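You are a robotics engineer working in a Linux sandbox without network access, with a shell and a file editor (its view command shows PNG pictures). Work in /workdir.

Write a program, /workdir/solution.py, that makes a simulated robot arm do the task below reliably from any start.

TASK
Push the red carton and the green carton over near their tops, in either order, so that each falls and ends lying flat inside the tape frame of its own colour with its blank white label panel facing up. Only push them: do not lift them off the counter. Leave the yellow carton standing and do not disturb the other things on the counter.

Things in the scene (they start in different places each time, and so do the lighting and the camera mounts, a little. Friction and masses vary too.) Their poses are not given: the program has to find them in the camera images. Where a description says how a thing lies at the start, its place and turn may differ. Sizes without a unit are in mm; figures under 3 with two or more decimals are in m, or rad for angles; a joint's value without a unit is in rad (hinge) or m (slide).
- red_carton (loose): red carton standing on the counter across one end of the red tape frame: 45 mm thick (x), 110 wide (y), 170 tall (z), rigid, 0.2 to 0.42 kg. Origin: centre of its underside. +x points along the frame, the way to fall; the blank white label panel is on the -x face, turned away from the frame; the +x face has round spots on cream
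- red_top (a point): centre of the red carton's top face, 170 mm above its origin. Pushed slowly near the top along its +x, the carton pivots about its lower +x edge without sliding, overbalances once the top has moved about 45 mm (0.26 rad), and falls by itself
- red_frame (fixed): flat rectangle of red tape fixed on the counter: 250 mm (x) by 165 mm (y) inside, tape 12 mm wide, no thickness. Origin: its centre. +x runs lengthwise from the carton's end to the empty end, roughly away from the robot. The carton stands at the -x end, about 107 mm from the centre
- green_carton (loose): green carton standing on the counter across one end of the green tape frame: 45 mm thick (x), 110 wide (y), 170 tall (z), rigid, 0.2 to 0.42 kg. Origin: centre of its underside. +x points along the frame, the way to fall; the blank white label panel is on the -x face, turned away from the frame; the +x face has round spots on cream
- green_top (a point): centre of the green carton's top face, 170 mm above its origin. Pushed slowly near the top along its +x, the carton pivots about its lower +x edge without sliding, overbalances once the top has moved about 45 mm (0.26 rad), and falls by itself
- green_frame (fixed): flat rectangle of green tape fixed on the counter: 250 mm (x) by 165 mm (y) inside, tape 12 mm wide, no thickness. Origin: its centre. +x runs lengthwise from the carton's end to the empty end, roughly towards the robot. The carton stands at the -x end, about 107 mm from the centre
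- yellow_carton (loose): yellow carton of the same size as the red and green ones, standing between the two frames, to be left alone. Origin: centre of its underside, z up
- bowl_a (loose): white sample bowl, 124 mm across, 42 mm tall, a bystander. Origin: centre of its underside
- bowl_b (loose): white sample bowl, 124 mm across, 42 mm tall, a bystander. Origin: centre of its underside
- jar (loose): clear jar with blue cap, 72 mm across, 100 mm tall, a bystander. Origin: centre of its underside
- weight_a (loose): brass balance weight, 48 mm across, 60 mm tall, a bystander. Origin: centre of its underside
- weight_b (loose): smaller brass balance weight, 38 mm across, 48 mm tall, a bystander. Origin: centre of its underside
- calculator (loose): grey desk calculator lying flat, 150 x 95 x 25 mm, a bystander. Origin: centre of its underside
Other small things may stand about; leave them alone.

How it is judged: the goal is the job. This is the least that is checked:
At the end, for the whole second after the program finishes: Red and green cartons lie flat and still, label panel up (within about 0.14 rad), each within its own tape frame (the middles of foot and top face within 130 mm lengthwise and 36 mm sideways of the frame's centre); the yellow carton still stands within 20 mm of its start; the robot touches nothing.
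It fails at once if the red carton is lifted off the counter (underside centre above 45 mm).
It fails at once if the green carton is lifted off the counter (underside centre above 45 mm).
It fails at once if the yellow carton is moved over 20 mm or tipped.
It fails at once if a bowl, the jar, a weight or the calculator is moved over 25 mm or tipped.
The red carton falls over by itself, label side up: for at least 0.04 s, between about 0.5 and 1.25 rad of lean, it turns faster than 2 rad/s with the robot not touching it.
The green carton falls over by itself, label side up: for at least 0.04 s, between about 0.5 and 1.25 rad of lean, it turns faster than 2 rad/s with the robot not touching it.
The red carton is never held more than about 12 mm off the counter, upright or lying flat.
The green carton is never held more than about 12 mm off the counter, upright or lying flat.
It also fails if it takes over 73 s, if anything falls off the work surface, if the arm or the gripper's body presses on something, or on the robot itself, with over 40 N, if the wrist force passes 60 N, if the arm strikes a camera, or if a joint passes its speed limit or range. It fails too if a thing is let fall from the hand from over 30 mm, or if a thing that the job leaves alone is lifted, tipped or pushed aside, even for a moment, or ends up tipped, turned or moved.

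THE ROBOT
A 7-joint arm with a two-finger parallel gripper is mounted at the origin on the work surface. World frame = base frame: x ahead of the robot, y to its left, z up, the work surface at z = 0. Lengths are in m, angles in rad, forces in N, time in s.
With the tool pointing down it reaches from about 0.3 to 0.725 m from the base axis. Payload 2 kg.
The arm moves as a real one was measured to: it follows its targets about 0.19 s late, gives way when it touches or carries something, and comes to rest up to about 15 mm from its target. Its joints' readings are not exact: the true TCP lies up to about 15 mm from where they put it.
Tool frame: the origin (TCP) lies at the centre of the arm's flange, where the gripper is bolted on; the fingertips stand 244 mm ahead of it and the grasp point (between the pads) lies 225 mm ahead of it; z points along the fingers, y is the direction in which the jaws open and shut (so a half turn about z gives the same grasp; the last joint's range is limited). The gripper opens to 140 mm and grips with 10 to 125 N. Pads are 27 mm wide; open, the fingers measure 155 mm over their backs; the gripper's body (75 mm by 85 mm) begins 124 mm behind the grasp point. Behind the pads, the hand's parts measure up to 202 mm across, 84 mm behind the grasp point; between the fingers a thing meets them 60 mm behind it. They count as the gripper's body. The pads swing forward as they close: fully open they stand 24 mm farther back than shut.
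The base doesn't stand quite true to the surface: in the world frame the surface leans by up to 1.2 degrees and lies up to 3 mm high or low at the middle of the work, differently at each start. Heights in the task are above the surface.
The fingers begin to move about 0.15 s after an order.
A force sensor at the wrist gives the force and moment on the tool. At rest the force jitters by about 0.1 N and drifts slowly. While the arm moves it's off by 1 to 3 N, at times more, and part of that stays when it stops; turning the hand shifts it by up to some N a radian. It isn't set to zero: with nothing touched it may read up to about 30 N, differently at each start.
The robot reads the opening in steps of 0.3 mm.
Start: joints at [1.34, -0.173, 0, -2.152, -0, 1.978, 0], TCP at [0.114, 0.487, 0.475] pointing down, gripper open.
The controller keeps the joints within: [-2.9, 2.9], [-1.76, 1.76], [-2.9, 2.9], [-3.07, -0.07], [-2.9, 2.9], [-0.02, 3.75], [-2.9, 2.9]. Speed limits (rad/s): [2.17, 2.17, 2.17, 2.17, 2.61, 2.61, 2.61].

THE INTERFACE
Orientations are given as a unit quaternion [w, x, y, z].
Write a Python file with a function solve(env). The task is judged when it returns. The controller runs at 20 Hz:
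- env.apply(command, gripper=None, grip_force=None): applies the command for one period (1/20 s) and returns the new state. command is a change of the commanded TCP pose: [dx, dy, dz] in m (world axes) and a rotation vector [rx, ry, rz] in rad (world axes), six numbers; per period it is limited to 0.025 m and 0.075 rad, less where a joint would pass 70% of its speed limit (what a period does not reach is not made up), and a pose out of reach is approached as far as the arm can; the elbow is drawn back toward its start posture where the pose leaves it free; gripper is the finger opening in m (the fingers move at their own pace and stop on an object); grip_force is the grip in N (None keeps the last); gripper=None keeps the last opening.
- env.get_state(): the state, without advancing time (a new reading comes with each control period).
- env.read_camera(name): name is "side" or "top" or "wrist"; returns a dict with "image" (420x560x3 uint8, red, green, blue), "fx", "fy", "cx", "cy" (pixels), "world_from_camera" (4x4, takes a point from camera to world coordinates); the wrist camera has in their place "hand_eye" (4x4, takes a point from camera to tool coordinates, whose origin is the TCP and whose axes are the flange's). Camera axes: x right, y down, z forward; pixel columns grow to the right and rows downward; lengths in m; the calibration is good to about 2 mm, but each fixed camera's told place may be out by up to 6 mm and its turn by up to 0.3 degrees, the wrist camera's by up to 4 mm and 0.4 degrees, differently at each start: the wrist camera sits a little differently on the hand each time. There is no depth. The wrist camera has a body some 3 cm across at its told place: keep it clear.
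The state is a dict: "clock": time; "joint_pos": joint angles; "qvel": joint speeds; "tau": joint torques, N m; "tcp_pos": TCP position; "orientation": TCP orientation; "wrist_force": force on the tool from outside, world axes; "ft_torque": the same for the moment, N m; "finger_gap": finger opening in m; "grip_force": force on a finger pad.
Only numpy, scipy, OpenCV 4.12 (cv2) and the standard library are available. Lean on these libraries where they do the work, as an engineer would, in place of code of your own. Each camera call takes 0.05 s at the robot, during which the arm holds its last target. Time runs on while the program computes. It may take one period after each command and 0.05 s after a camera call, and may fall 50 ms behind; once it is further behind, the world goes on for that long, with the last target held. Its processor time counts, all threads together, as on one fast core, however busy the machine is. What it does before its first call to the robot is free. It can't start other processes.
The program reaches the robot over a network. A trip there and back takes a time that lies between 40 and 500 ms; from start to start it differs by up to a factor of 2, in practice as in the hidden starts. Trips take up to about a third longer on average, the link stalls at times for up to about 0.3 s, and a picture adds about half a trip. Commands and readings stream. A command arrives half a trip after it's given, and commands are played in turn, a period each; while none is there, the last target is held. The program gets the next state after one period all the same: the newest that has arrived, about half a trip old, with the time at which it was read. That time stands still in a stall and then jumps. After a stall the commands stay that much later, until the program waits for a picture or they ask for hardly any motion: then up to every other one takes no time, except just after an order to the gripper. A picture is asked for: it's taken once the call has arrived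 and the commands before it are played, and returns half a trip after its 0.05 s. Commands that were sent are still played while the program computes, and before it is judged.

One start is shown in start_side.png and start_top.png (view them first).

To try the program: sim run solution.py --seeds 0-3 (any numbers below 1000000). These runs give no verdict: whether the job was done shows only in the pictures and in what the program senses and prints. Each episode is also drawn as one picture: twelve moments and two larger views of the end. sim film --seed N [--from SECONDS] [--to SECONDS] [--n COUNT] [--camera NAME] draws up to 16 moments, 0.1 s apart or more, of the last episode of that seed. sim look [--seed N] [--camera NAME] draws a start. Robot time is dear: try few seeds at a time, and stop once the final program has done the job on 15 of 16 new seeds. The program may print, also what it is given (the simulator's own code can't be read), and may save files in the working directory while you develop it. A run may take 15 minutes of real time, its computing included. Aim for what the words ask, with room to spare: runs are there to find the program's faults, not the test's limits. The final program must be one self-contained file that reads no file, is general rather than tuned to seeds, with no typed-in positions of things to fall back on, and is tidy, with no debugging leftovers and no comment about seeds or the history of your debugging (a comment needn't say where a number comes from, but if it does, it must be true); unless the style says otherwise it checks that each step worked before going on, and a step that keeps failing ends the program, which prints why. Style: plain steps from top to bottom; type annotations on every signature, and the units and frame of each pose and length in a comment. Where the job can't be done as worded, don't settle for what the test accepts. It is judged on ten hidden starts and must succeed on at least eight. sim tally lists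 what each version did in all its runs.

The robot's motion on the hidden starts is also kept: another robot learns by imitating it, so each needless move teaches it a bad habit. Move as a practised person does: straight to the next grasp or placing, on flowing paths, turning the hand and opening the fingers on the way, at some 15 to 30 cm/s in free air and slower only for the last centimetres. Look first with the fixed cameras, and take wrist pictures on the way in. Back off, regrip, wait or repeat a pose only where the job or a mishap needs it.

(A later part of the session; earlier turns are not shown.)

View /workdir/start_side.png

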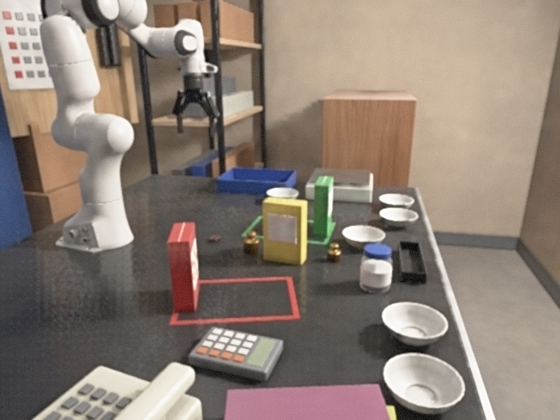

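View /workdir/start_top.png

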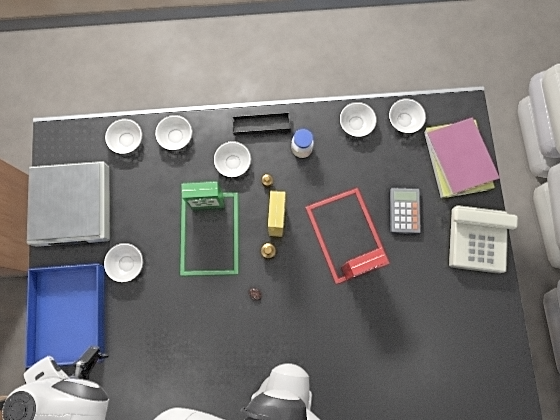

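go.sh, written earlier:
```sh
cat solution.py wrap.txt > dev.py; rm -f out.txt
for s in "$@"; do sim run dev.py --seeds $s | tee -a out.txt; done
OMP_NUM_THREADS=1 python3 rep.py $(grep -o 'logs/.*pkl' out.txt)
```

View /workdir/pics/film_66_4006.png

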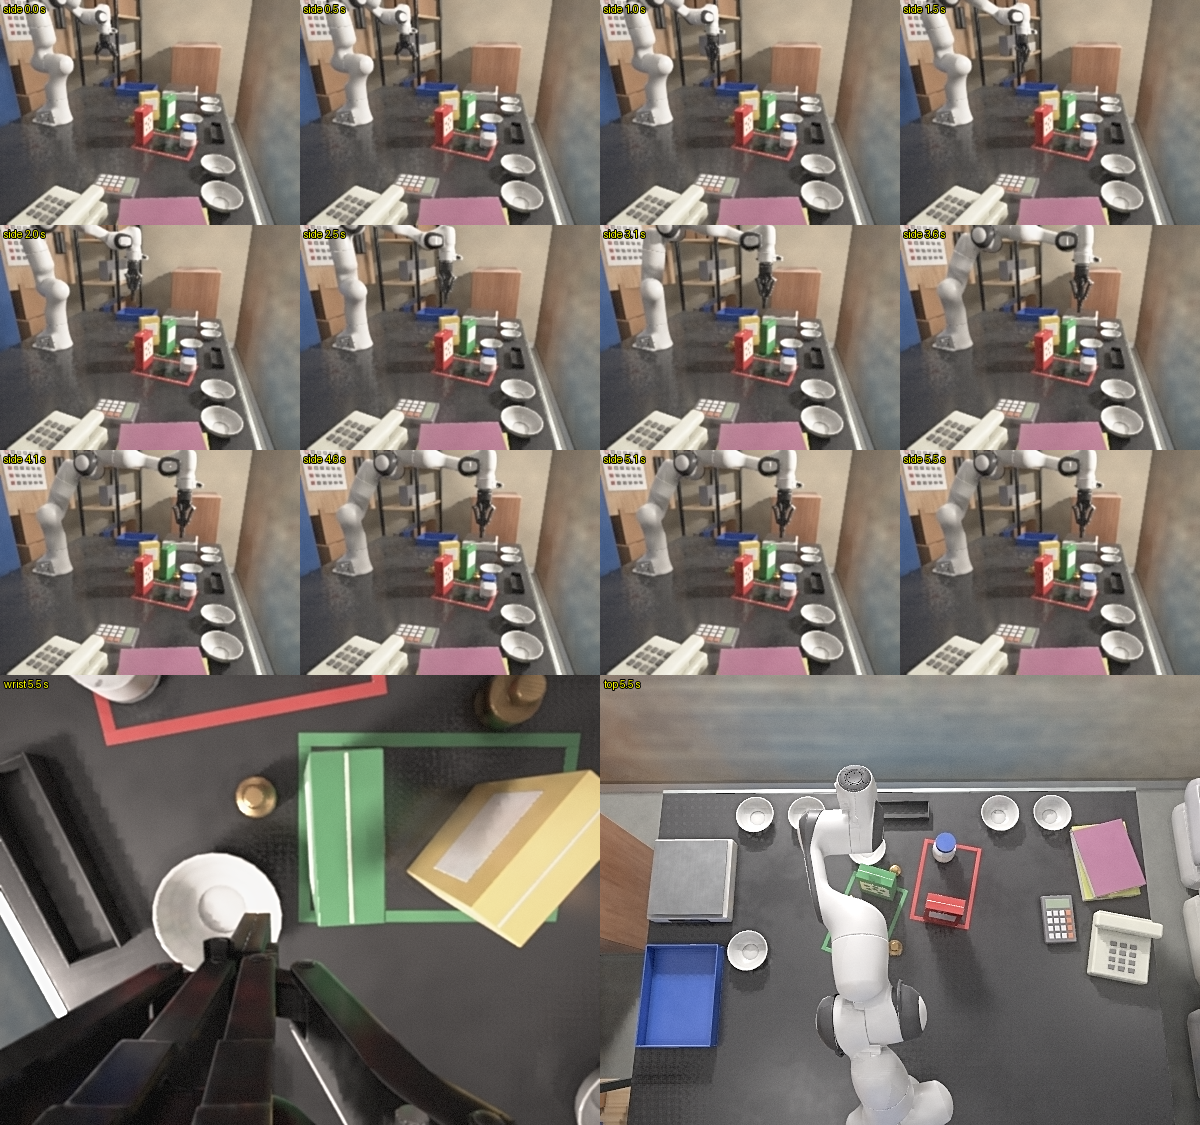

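```bash
cd /workdir && sim run solution.py --seeds 4010-4015; sim tally | tail -3
```

```text
seed 4010: ran (13.24 s)
  peaks (forces smoothed over 0.04 s; joint_speed as a share of its limit): {'wrist_N': 1.66, 'joint_speed': 0.31}
  printed:
    The green carton lies label up, 21 mm clear of its tape.
    The red carton lies label up, 21 mm clear of its tape.
seed 4011: ran (12.87 s)
  peaks (forces smoothed over 0.04 s; joint_speed as a share of its limit): {'wrist_N': 1.62, 'joint_speed': 0.3}
  printed:
    The red carton lies label up, 24 mm clear of its tape.
    The green carton lies label up, 10 mm clear of its tape.
seed 4012: ran (4.68 s, 0.12 s of it while the program computed)
  peaks (forces smoothed over 0.04 s; joint_speed as a share of its limit): {'wrist_N': 1.64, 'joint_speed': 0.18}
  printed:
    Stopped: the red carton cannot be tipped into its frame without hitting something.
seed 4013: ran (13.56 s)
  peaks (forces smoothed over 0.04 s; joint_speed as a share of its limit): {'wrist_N': 1.96, 'joint_speed': 0.33}
  printed:
    The green carton lies label up, 12 mm clear of its tape.
    The red carton lies label up, 20 mm clear of its tape.
seed 4014: ran (22.16 s, 0.21 s of it while the program computed)
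  peaks (forces smoothed over 0.04 s; joint_speed as a share of its limit): {'wrist_N': 1.64, 'joint_speed': 0.29}
  printed:
    The red carton lies label up, 18 mm clear of its tape.
    The green carton has 5 mm of room to fall: sliding it first.
    The green carton lies label up, 20 mm clear of its tape.
seed 4015: ran (12.45 s)
  peaks (forces smoothed over 0.04 s; joint_speed as a share of its limit): {'wrist_N': 1.67, 'joint_speed': 0.3}
  printed:
    The red carton lies label up, 21 mm clear of its tape.
    The green carton lies label up, 23 mm clear of its tape.
seed 4010 drawn, picture: /workdir/pics/film_72_4010.png
seed 4011 drawn, picture: /workdir/pics/film_72_4011.png
seed 4012 drawn, picture: /workdir/pics/film_72_4012.png
seed 4013 drawn, picture: /workdir/pics/film_72_4013.png
seed 4014 drawn, picture: /workdir/pics/film_72_4014.png
seed 4015 drawn, picture: /workdir/pics/film_72_4015.png
6 run
version 11, dev.py: 1 runs, on seeds 142; peak wrist force 16 N, highest fall 0 mm, largest shift of a thing to be left alone 15 mm
version 12, dev.py: 1 runs, on seeds 142; peak wrist force 2 N, highest fall 0 mm, largest shift of a thing to be left alone 0 mm
version 13, solution.py as it stands: 16 runs, on seeds 4000-4015; peak wrist force 2 N, highest fall 0 mm, largest shift of a thing to be left alone 38 mm
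```

View /workdir/pics/film_72_4011.png

View /workdir/pics/film_72_4012.png

View /workdir/pics/film_72_4013.png

View /workdir/pics/film_72_4014.png

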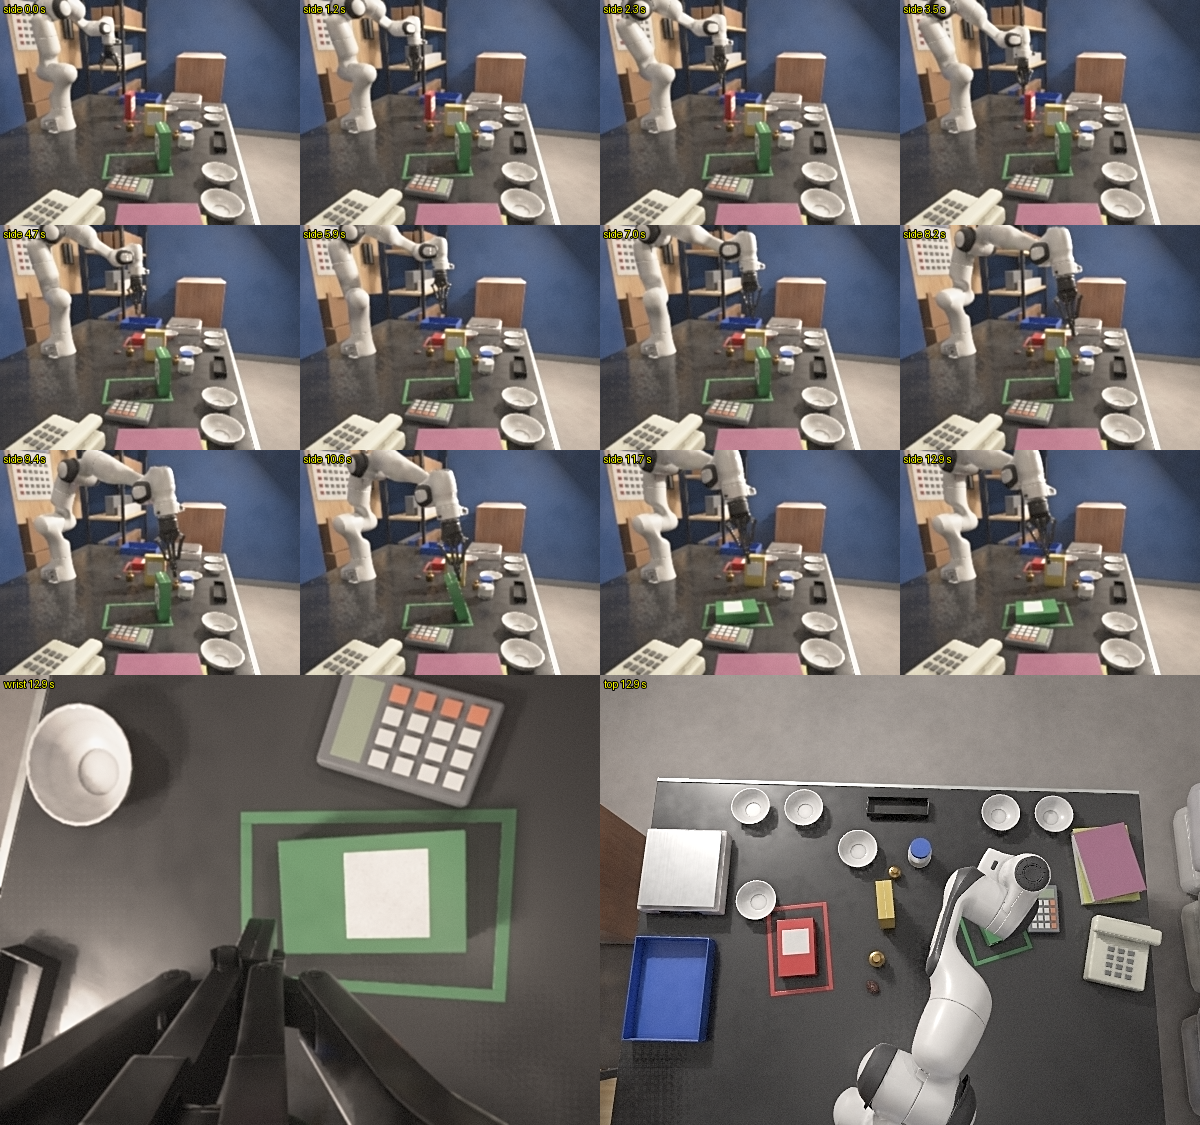

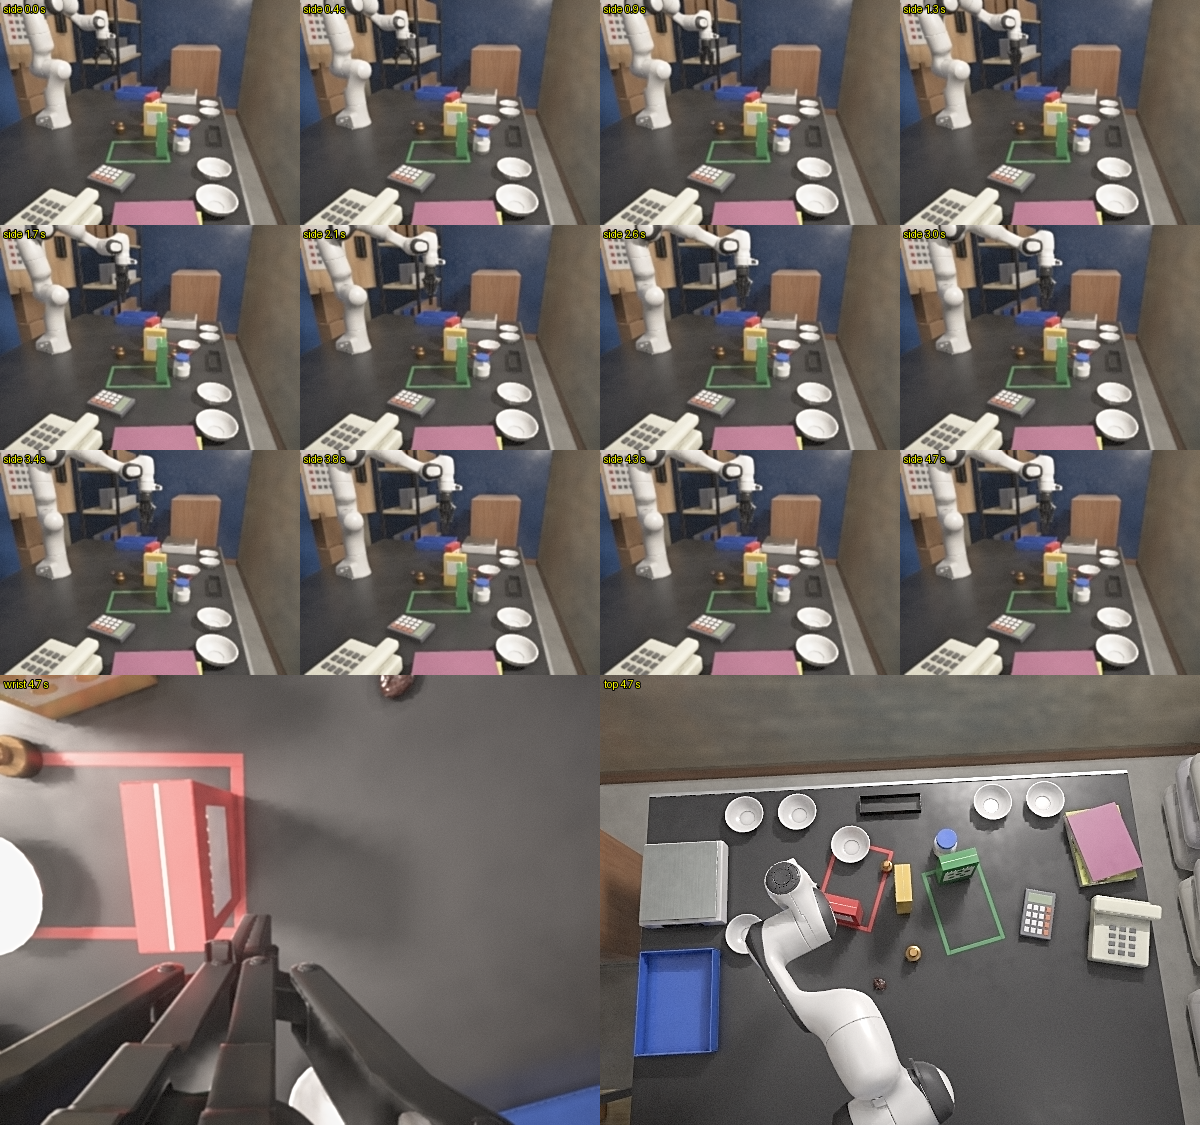

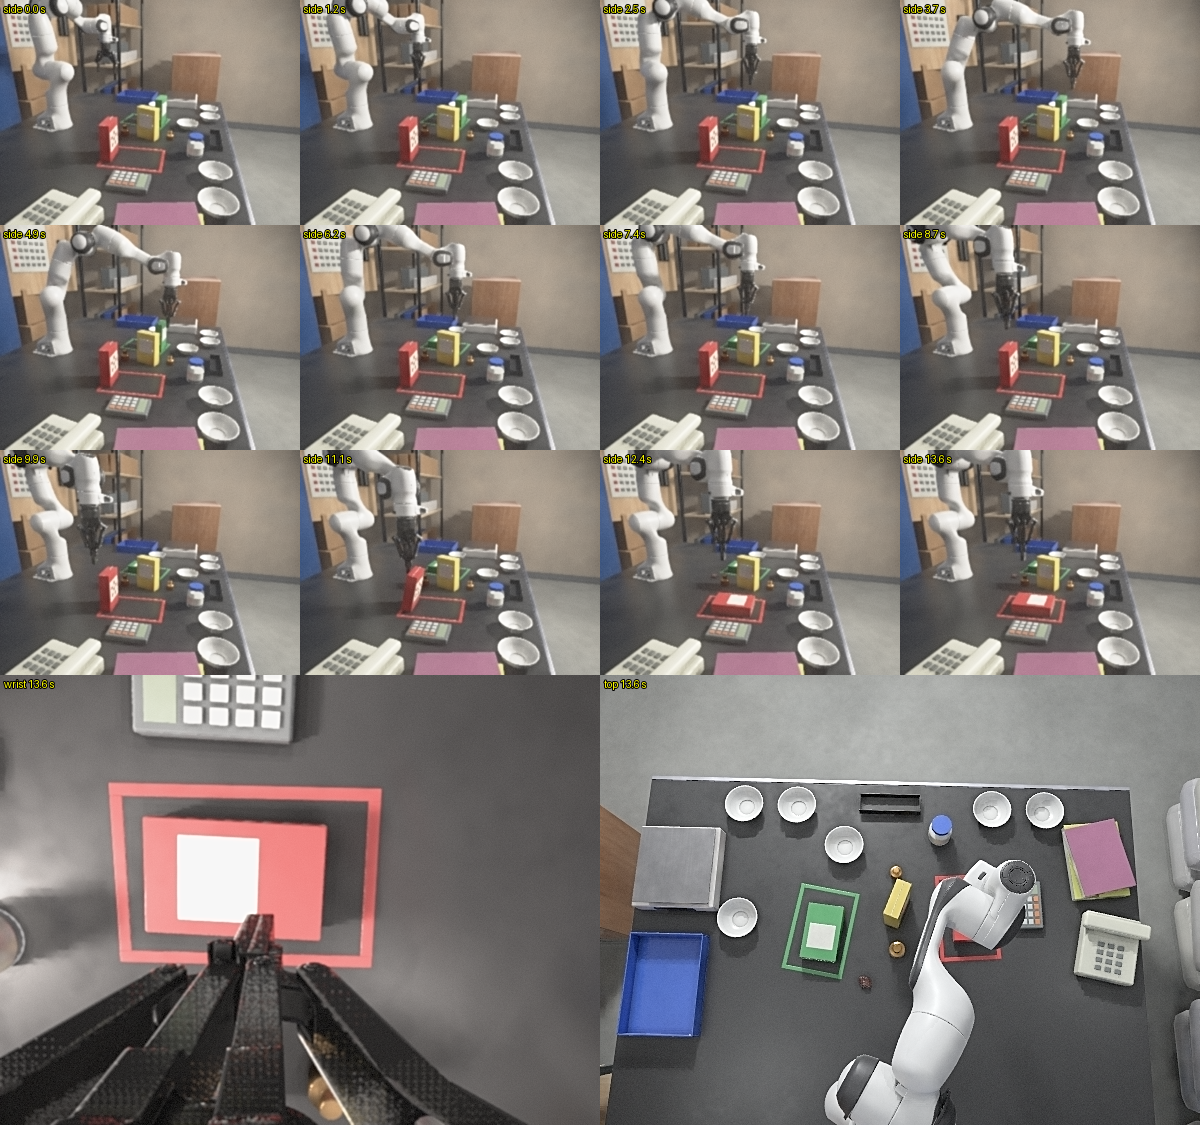

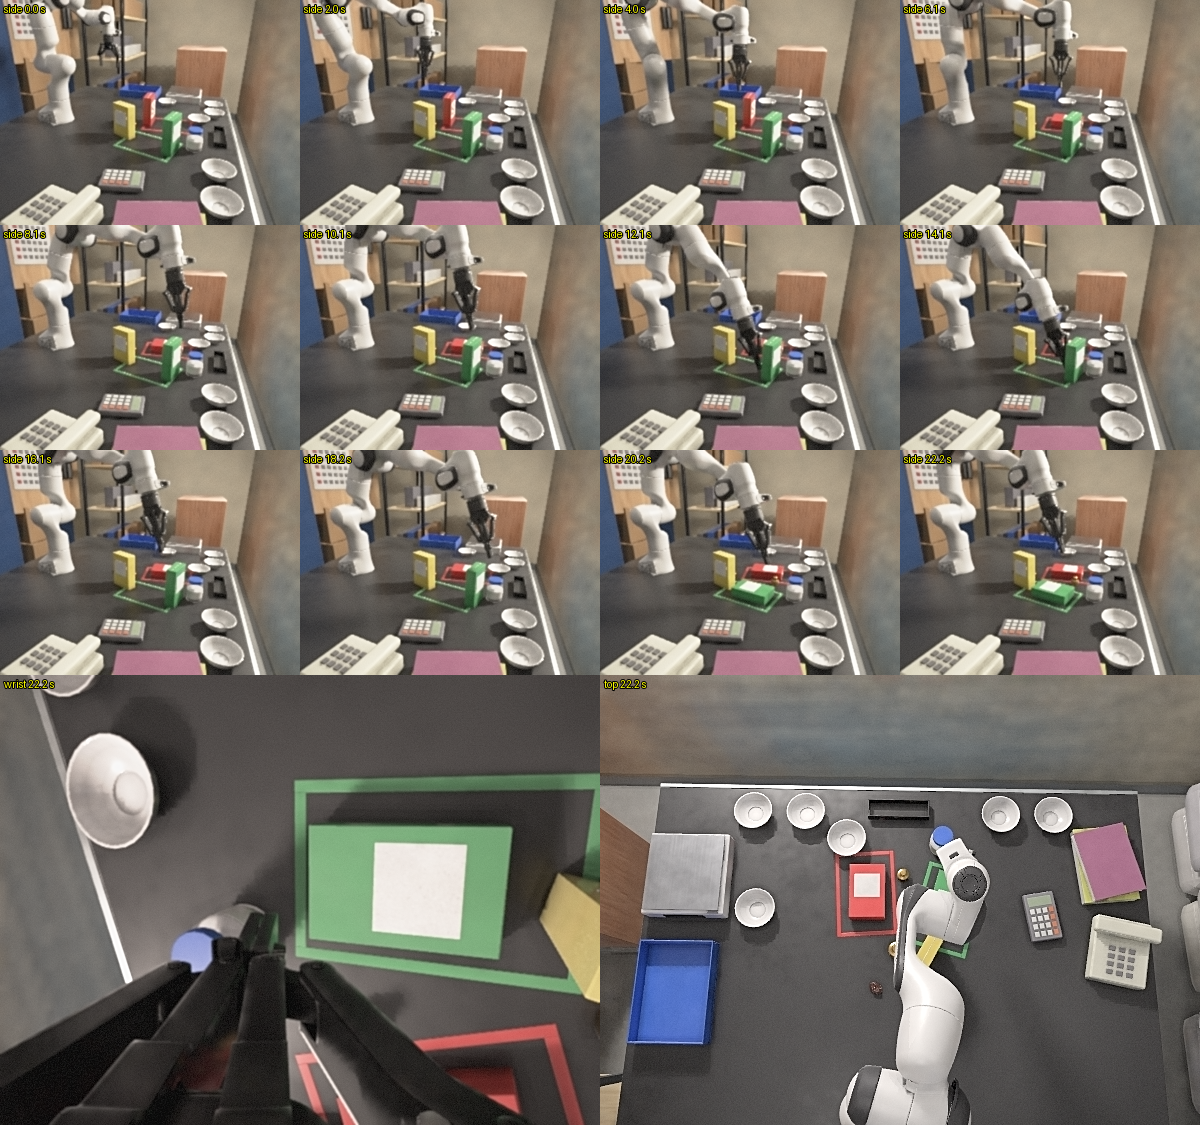

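```bash
cd /workdir && sim film --seed 4014 --n 2 --camera top; sim film --help | head -30; ls -t pics | head -5
```

```text
picture: /workdir/pics/part_6_4014.png
usage: sim film [-h] [--seed SEED] [--from START] [--to STOP] [--n N]
                [--camera CAMERA]

options:
  -h, --help       show this help message and exit
  --seed SEED
  --from START
  --to STOP
  --n N
  --camera CAMERA
part_6_4014.png
film_72_4015.png
film_72_4014.png
film_72_4013.png
film_72_4012.png
```

```bash
cd /workdir && for s in $(seq 4000 4015); do sim film --seed $s --n 2 --camera top; done > films.txt; cat films.txt | head -3; python3 -c "
import cv2
print(cv2.imread('pics/part_6_4014.png').shape)"
```

View /workdir/pics/part_6_4014.png

```text
picture: /workdir/pics/part_7_4000.png
picture: /workdir/pics/part_8_4001.png
picture: /workdir/pics/part_9_4002.png
(450, 1200, 3)
```

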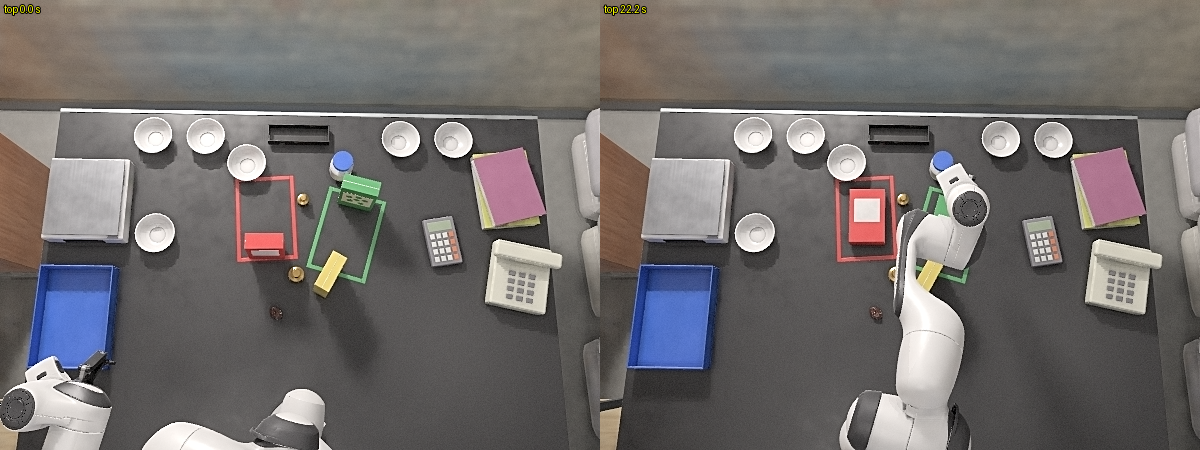

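```bash
cd /workdir && cat > ovl.py <<'E'
import cv2,numpy as np,sys
fs=[l.split()[1] for l in open('films.txt')]
T=[]
for f in fs:
    im=cv2.imread(f); a=cv2.cvtColor(im[:,:600],cv2.COLOR_BGR2GRAY); b=cv2.cvtColor(im[:,600:],cv2.COLOR_BGR2GRAY)
    o=cv2.merge([b,b,a])[100:340,110:490]; o=cv2.resize(o,None,fx=1.6,fy=1.6,interpolation=cv2.INTER_CUBIC)
    cv2.putText(o,f[-8:-4],(5,20),0,.7,(0,255,255),2); T.append(o)
while len(T)%8: T.append(T[0]*0)
for k in range(0,len(T),8):
    cv2.imwrite(f'pics/ovl{k//8}.png',np.vstack([np.hstack(T[k+i:k+i+2]) for i in range(0,8,2)]))
E
python3 ovl.py
```

View /workdir/pics/ovl0.png

View /workdir/pics/ovl1.png

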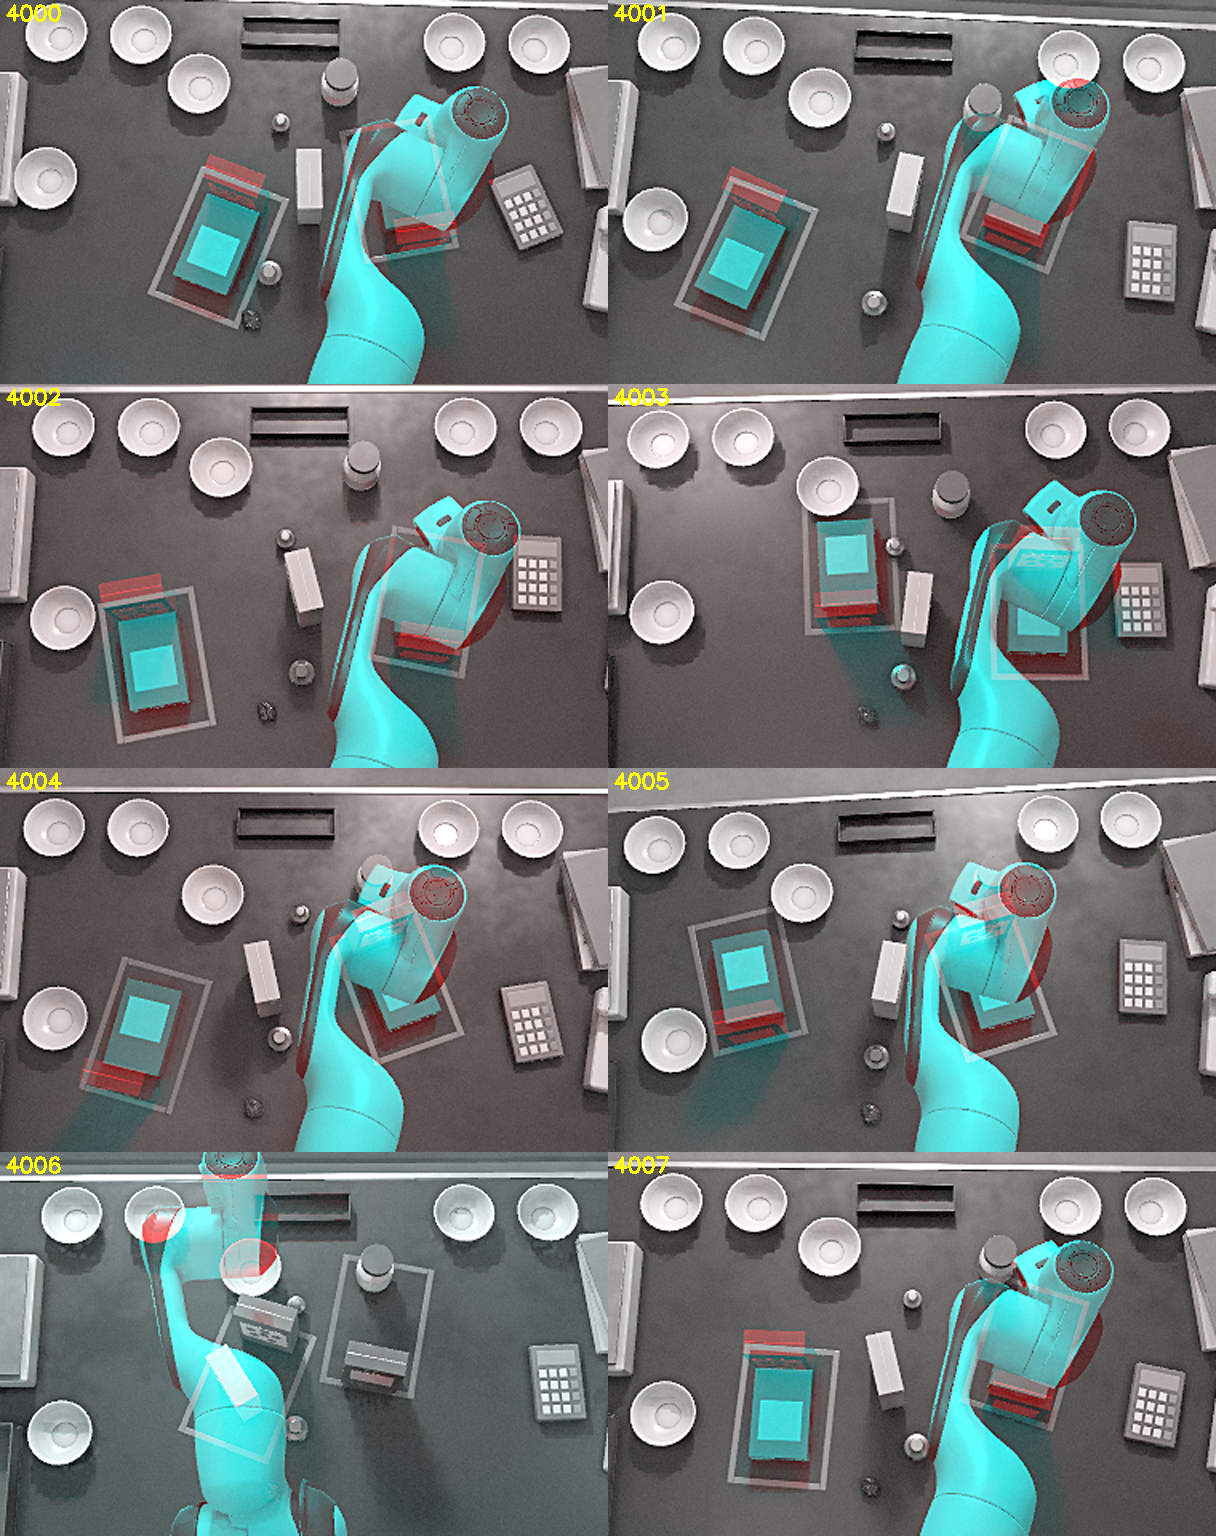

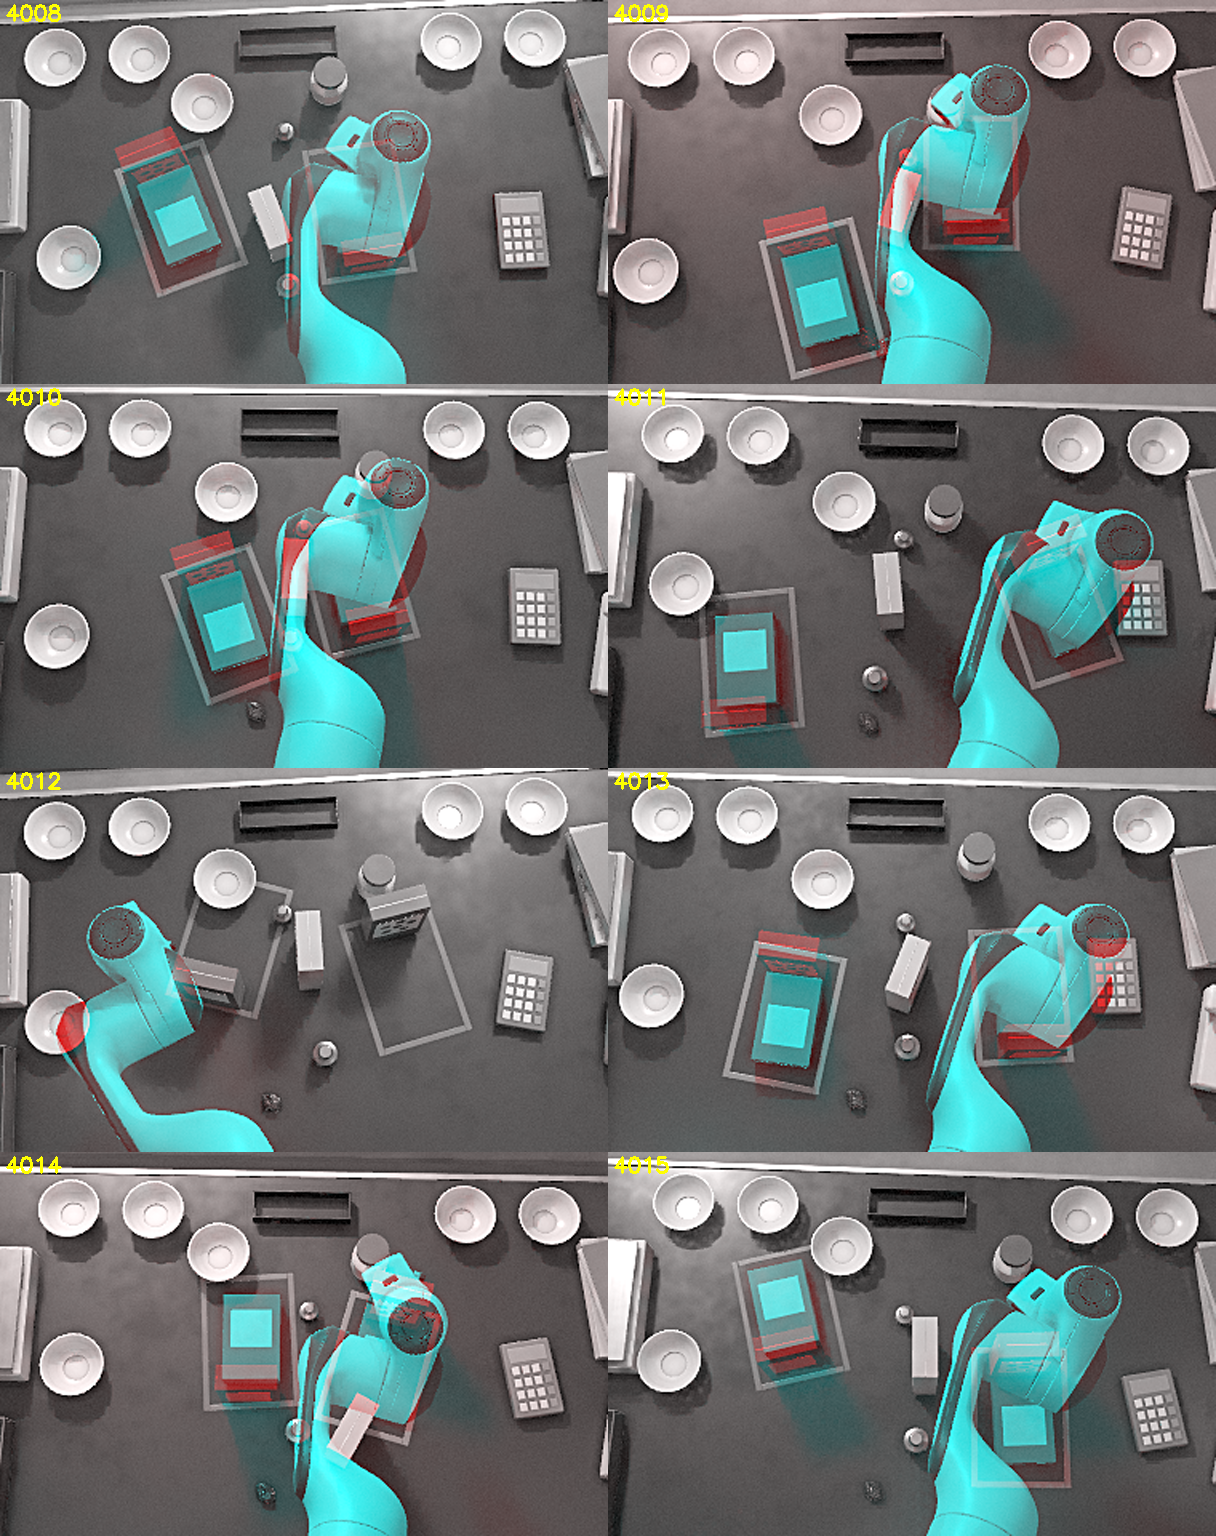

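```bash
cd /workdir && for s in 4008 4009 4010; do sim film --seed $s --n 4 --camera top; done
```

```text
picture: /workdir/pics/part_23_4008.png
picture: /workdir/pics/part_24_4009.png
picture: /workdir/pics/part_25_4010.png
```

View /workdir/pics/part_23_4008.png

View /workdir/pics/part_24_4009.png

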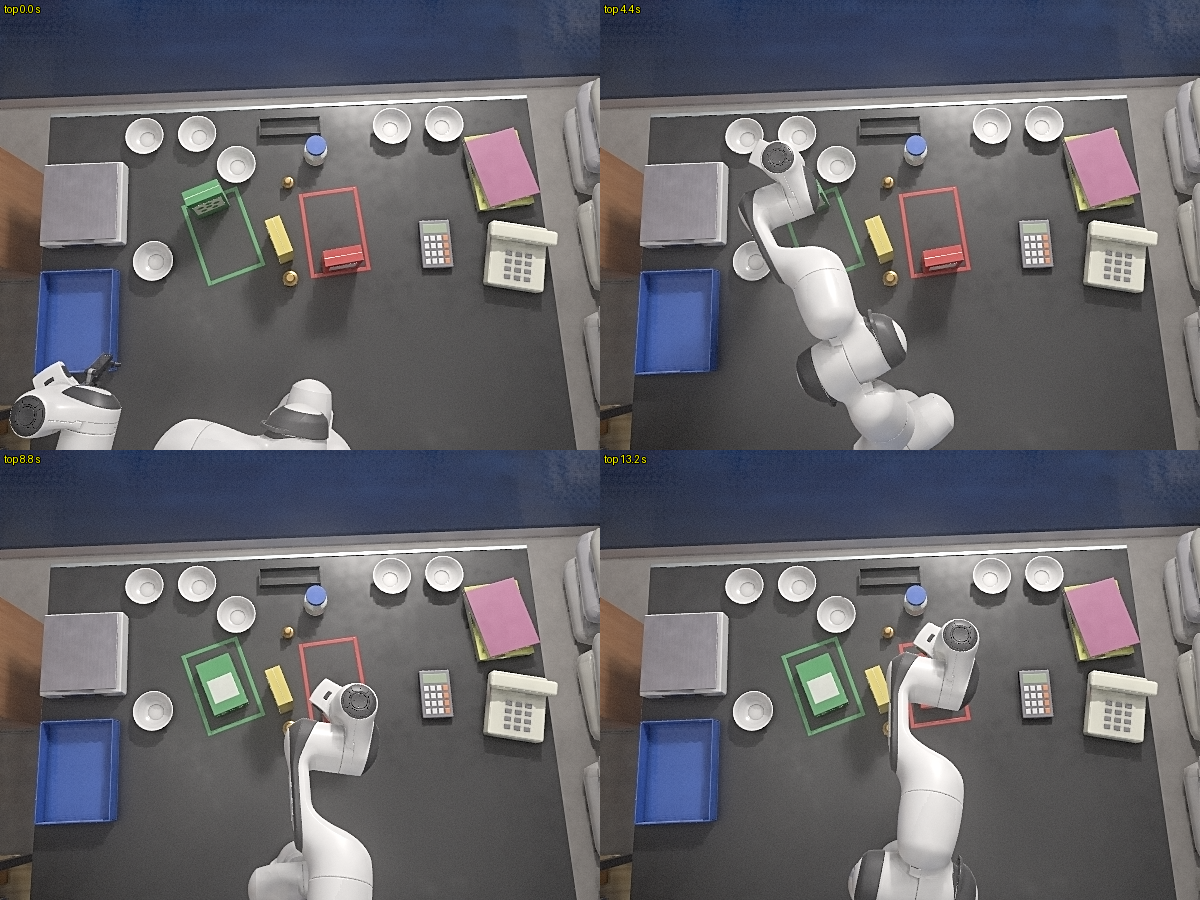

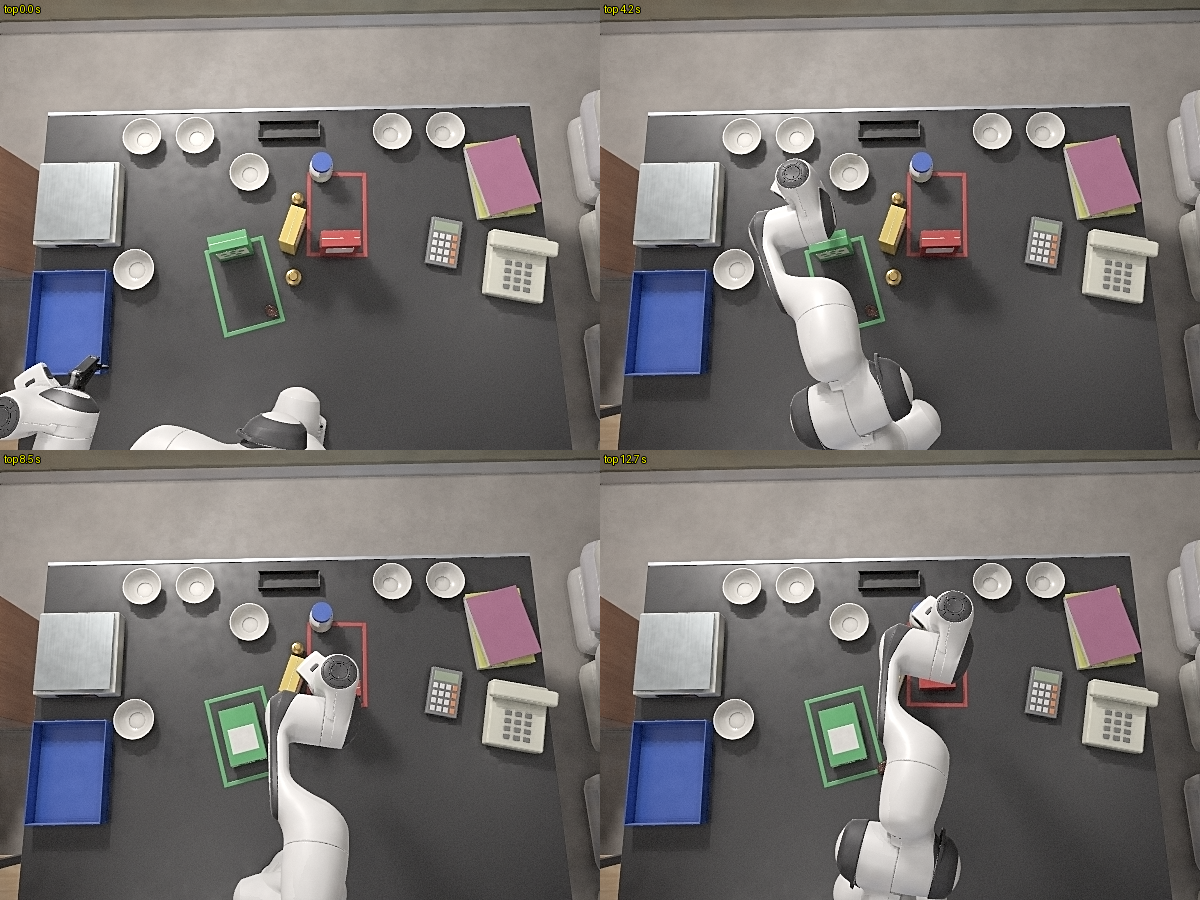

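```bash
cd /workdir && cat grab.py wrap.txt ob2.py; ls logs | wc -l; ls; sed -n 285,405p solution.py
```

```bash
cd /workdir && bash go.sh 4009
```

```text
import numpy as np, pickle, time, os
def solve(env):
    d={n:env.read_camera(n) for n in ("top","side","wrist")}
    d["state"]=env.get_state()
    os.makedirs("data",exist_ok=True)
    k=len(os.listdir("data"))
    pickle.dump(d,open(f"data/s{time.time_ns()}.pkl","wb"))


_solve = solve
def solve(env):
    import pickle, time, os
    log=[]
    class P:
        def apply(s,c,**k):
            st=env.apply(c,**k); log.append(('a',np.array(c),st)); return st
        def get_state(s): return env.get_state()
        def read_camera(s,n):
            d=env.read_camera(n); log.append(('c',n,d,env.get_state())); return d
    log.append(('s',env.get_state()))
    try: _solve(P())
    finally:
        os.makedirs('logs',exist_ok=True)
        fn=f'logs/{time.time_ns()}.pkl'
        ex={}
        for n in ('wrist','side','top'):
            ex[n]=env.read_camera(n); ex[n+'_state']=env.get_state()
        pickle.dump((log,ex),open(fn,'wb')); print(fn)
from solution import *
import pickle,glob,time
D=[pickle.load(open(f,'rb')) for f in sorted(glob.glob('data/s*.pkl'))]
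d=D[0]['top'];K=np.array([[d['fx'],0,d['cx']],[0,d['fy'],d['cy']],[0,0,1]])
T=np.mean([d['top']['world_from_camera'] for d in D],0); u,_,vt=np.linalg.svd(T[:3,:3]);T[:3,:3]=u@vt
V=[(i,View(d['top']['image'],K,d['top']['world_from_camera'])) for i,d in enumerate(D[:12])]+[(s,View(cv2.imread(f'looks/{s}.png')[:,:,::-1].copy(),K,T)) for s in range(100,160)]
tiles=[]
for s,v in V:
    t=time.time();F={c:fit_site_from_top(v,c) for c in('red','green')}; O=find_bystanders(v,list(F.values())); t=time.time()-t
    for c,st in F.items():
        f=st.frame; l=f.to_local(O); l=l[(np.abs(l[:, :2]) < FRAME_OUTSIDE[:2] / 2 + [0.11, 0.01]).all(1)]; o=f.to_world(l)
        cl=least_room(f,st.carton,o)
        if cl<.022:
            t2=time.time();goal,gm=best_slide(st,o);t2=time.time()-t2
            g=np.mgrid[-.18:.14:.001,-.12:.12:.001].transpose(1,2,0)
            px=v.project(f.to_world(np.c_[g.reshape(-1,2),np.full(320*240,.03)])).reshape(320,240,2).astype(np.float32)
            im=cv2.remap(v.image,px,None,cv2.INTER_CUBIC)[:,:,::-1].copy()
            for x,y,_ in l: cv2.circle(im,(int(y*1e3+120),int(x*1e3+180)),0,(255,0,255),-1)
            for p,co in((st.carton,(255,255,0)),(goal,(0,255,255)))[:1+(cl<.005)]:
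                q=f.to_local(landing(p).corners(LYING))[:,1::-1]*1e3+[120,180]; cv2.polylines(im,[cv2.convexHull(q.astype(np.int32))],True,co)
            cv2.putText(im,f'{s} {c} {cl*1e3:.0f}>{least_room(f,goal,o)*1e3:.0f} r{np.hypot(*st.carton.origin[:2]):.2f}',(2,15),0,.5,(0,255,255)); tiles.append(im)
print(len(tiles),t,t2)
while len(tiles)%8: tiles.append(tiles[0]*0)
cv2.imwrite('pics/z.png',np.vstack([np.hstack(tiles[i:i+8]) for i in range(0,len(tiles),8)]))
38
c.py
c2.py
c3.py
c4.py
cal.py
data
dev.py
ev.py
ev2.py
ev3.py
films.txt
go.sh
grab.py
jf.py
logs
looks
mont.py
ob.py
ob2.py
old
out.txt
ov.py
ovl.py
perc.py
pics
rep.py
solution.py
start_side.png
start_top.png
t1.py
v2.py
v3.py
w.py
wrap.txt
z.py
def silhouette(image: np.ndarray, colour: str, strictness: float, hidden: np.ndarray) -> np.ndarray:
    """The mask of a colour outside the hidden pixels, with the carton's white seam and label filled in."""
    mask = np.uint8(colour_mask(image, colour, strictness) > hidden)
    channels = cv2.split(image)
    not_dark = cv2.morphologyEx(np.maximum.reduce(channels), cv2.MORPH_BLACKHAT, square(15)) < 20
    mask |= cv2.morphologyEx(mask, cv2.MORPH_CLOSE, square(11)) & not_dark
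    _, holes = cv2.connectedComponents(1 - (mask | hidden), connectivity=4)
    areas = np.bincount(holes.ravel())  # pixels
    whiteness = np.bincount(holes.ravel(), np.minimum.reduce(channels).ravel()) / areas
    return mask | ((areas < LABEL_AREA) & (whiteness > 170))[holes] & (holes > 0)


def border_pixels(mask: np.ndarray, usable: np.ndarray) -> np.ndarray:
    """The usable pixels (column, row) along a mask's borders, leaving out specks and small holes."""
    contours, _ = cv2.findContours(mask, cv2.RETR_LIST, cv2.CHAIN_APPROX_NONE)
    kept = [contour[::5, 0] for contour in contours  # a hole's area is positive, a patch's negative
            if not -500 < cv2.contourArea(contour, oriented=True) < LABEL_AREA]
    pixels = np.vstack([np.empty((0, 2), int), *kept])
    return pixels[usable[pixels[:, 1], pixels[:, 0]]]


def distance_outside(polygon: np.ndarray, pixels: np.ndarray) -> np.ndarray:
    """How far (pixels) each pixel lies outside a convex polygon; negative inside."""
    sides = np.roll(polygon, -1, axis=0) - polygon
    normals = sides @ [[0, -1], [1, 0]] / np.linalg.norm(sides, axis=1, keepdims=True)
    return (normals @ pixels.T - (normals * polygon).sum(1, keepdims=True)).max(0)


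def fit_site_from_wrist(view: View, colour: str, guess: Site, size: np.ndarray, strictness: float) -> Site | None:
    """Fit a tape frame and its STANDING or LYING carton near a guess (poses in the world).

    They share a colour and overlap in the picture, so they are fitted as one silhouette.
    """
    hidden = cv2.fillPoly(np.zeros(view.image.shape[:2], np.uint8), [HAND], 1)
    mask = silhouette(view.image, colour, strictness, hidden)
    contrast = np.maximum.reduce(cv2.split(cv2.morphologyEx(view.image, cv2.MORPH_GRADIENT, square(5))))
    sharp = np.uint8(contrast > 30)  # glow and glare leave soft borders
    cut_off = cv2.dilate(hidden, square(3), borderValue=1)
    border = border_pixels(mask, sharp > cut_off)
    beyond = border_pixels(cv2.dilate(mask, square(9)), cv2.dilate(sharp, square(9)) > cut_off)
    if len(border) < 100:
        return None

    # Coarsely: slide the expected silhouette over the picture.
    shrink, search = 3, 20  # pixels per cell; cells searched each way
    for _ in range(2):
        expected = np.uint8(view.paint(guess, size)[::shrink, ::shrink] > 0)
        match = cv2.matchTemplate(np.pad(mask[::shrink, ::shrink], search), expected, cv2.TM_CCORR)
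        offset = (np.array(cv2.minMaxLoc(match)[3]) - search) * shrink  # pixels
        middle = guess.carton.to_world([[0.0, 0.0, size[2] / 2]])  # m, world
        guess = guess.shifted((view.at_height(view.project(middle) + offset, middle[0, 2]) - middle)[0])

    # Finely. The changes: x, y, z (m, world) and yaw (rad) of both; x, y (m, own axes) and
    # yaw (rad) of the carton alone; how far the colour bleeds over the edges (pixels).
    limits = np.array([0.04, 0.04, 0.04, 0.15, 0.03, 0.03, 0.2, 1.5])

    def changed(changes: np.ndarray) -> Site:
        """The guess (world) with the changes made."""
        carton = guess.carton.moved(changes[4], changes[5], changes[3] + changes[6])
        return Site(guess.frame.moved(0.0, turn=changes[3]), carton).shifted(changes[:3])

    def misfit(changes: np.ndarray) -> np.ndarray:
        """In pixels: the border belongs on the silhouette's edge, what is beyond it outside."""
        site, pixels = changed(changes), np.r_[border, beyond]
        tape = np.maximum(distance_outside(view.outline(site.frame, FRAME_OUTSIDE), pixels),
                          -distance_outside(view.outline(site.frame, FRAME_INSIDE), pixels))
        distance = np.minimum(tape, distance_outside(view.outline(site.carton, size), pixels)) - changes[7]
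        same_height = np.full(30, changes[2] / 0.01)  # a weak pull, for when a side of the tape is hidden
        return np.r_[distance[:len(border)], np.minimum(distance[len(border):] - 3, 0), same_height]

    best = np.zeros(len(limits))
    for tolerance in (12, 4, 1):  # pixels
        fit = least_squares(misfit, best, bounds=(-limits, limits), x_scale=limits,
                            loss="cauchy", f_scale=tolerance, ftol=2e-3, max_nfev=15)
        best = fit.x
    within_limits = np.all(np.abs(best[:7]) < 0.98 * limits[:7])
    on_border = np.mean(np.abs(fit.fun[:len(border)]) < 2) > 0.6
    carton_area = (view.paint(changed(best), size) == 2) > hidden
    filled = mask[carton_area].sum() > 0.55 * carton_area.sum()
    return changed(best) if within_limits and on_border and filled else None


def label_is_up(view: View, carton: Pose) -> bool:
    """Whether the top of a lying carton (pose in the world) shows a white panel free of spots."""
    panel = np.mgrid[-0.005:0.040:12j, -0.025:0.025:12j].reshape(2, -1).T  # m, its own axes
    pixels = view.project(carton.to_world(np.c_[panel, np.full(len(panel), LYING[2])]))
    samples = cv2.remap(view.image, pixels[None].astype(np.float32), None, cv2.INTER_LINEAR)
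    _, saturation, value = cv2.cvtColor(samples, cv2.COLOR_RGB2HSV)[0].T
    return bool(np.mean((saturation < 50) & (value > 90)) > 0.8)


# ---------------------------------------------------------------- the room a carton needs

def landing(carton: Pose) -> Pose:
    """Where a standing carton will lie once it has pivoted about its front edge (both world)."""
    return carton.moved((STANDING[0] + LYING[0]) / 2)


def room_to_tape(frame: Pose, lying: Pose) -> float:
    """The least distance (m) from a lying carton to the tape's inner edge (poses in the world)."""
    return (FRAME_INSIDE / 2 - np.abs(frame.to_local(lying.corners(LYING))))[:, :2].min()


def room_to_things(box: Pose, size: np.ndarray, things: np.ndarray) -> float:
    """The least level distance (m) from a box (pose in the world, size in m) to points (m, world)."""
    excess = (np.abs(box.to_local(things)) - size / 2)[:, :2]
    return np.min(np.linalg.norm(excess.clip(0), axis=1) + np.minimum(excess.max(1), 0), initial=np.inf)


def best_aim(carton: Pose, things: np.ndarray) -> tuple[Pose, float]:
    """Where to push a carton so that the fingers miss the tall things behind it (m; all world).

    Returns its pose shifted sideways onto the push line, and the room (m) left round the fingers.
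    """
    tall = things[things[:, 2] - carton.origin[2] > (JAR_HEIGHT + STANDING[2]) / 2]  # m, world
    aims = []
    for aside in (0.0, 0.015, -0.015, 0.030, -0.030):  # m
        fingers = carton.moved(-(STANDING[0] + FINGER_SPACE[0]) / 2, aside)  # world
        aims.append((carton.moved(0.0, aside), room_to_things(fingers, FINGER_SPACE, tall)))
        if aims[-1][1] >= AMPLE_MARGIN:
            break
```

```text
seed 4009: ran (13.72 s, 0.06 s of it while the program computed)
  peaks (forces smoothed over 0.04 s; joint_speed as a share of its limit): {'wrist_N': 1.65, 'joint_speed': 0.28}
  printed:
    The green carton lies label up, 24 mm clear of its tape.
    The red carton lies label up, 21 mm clear of its tape.
    logs/1799220291709016952.pkl
seed 4009 drawn, picture: /workdir/pics/film_73_4009.png
1 run
logs/1799220291709016952.pkl q7 min -1.80 q4 max -1.85
   green S frame shift [ 9.1 -0.4 -0.8] z -1 carton [-108.3   -2.9   -3.9] expected [-107.   -0.    0.] 35ms
   green L frame shift [10.6 -5.1 -4.3] z -5 carton [ 0.3 -2.3 -1. ] expected [-0.9 -7.1 -3.9] 34ms
The green carton lies label up, 24 mm clear of its tape.
   red S frame shift [11.4 -5.   0.5] z 0 carton [-113.5    2.2    5.3] expected [-107.   -0.    0.] 35ms
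   red L frame shift [-3.6 -9.5 -6.2] z -6 carton [-1.8  3.4  3.8] expected [-6.2  7.8  5.3] 36ms
The red carton lies label up, 21 mm clear of its tape.
```

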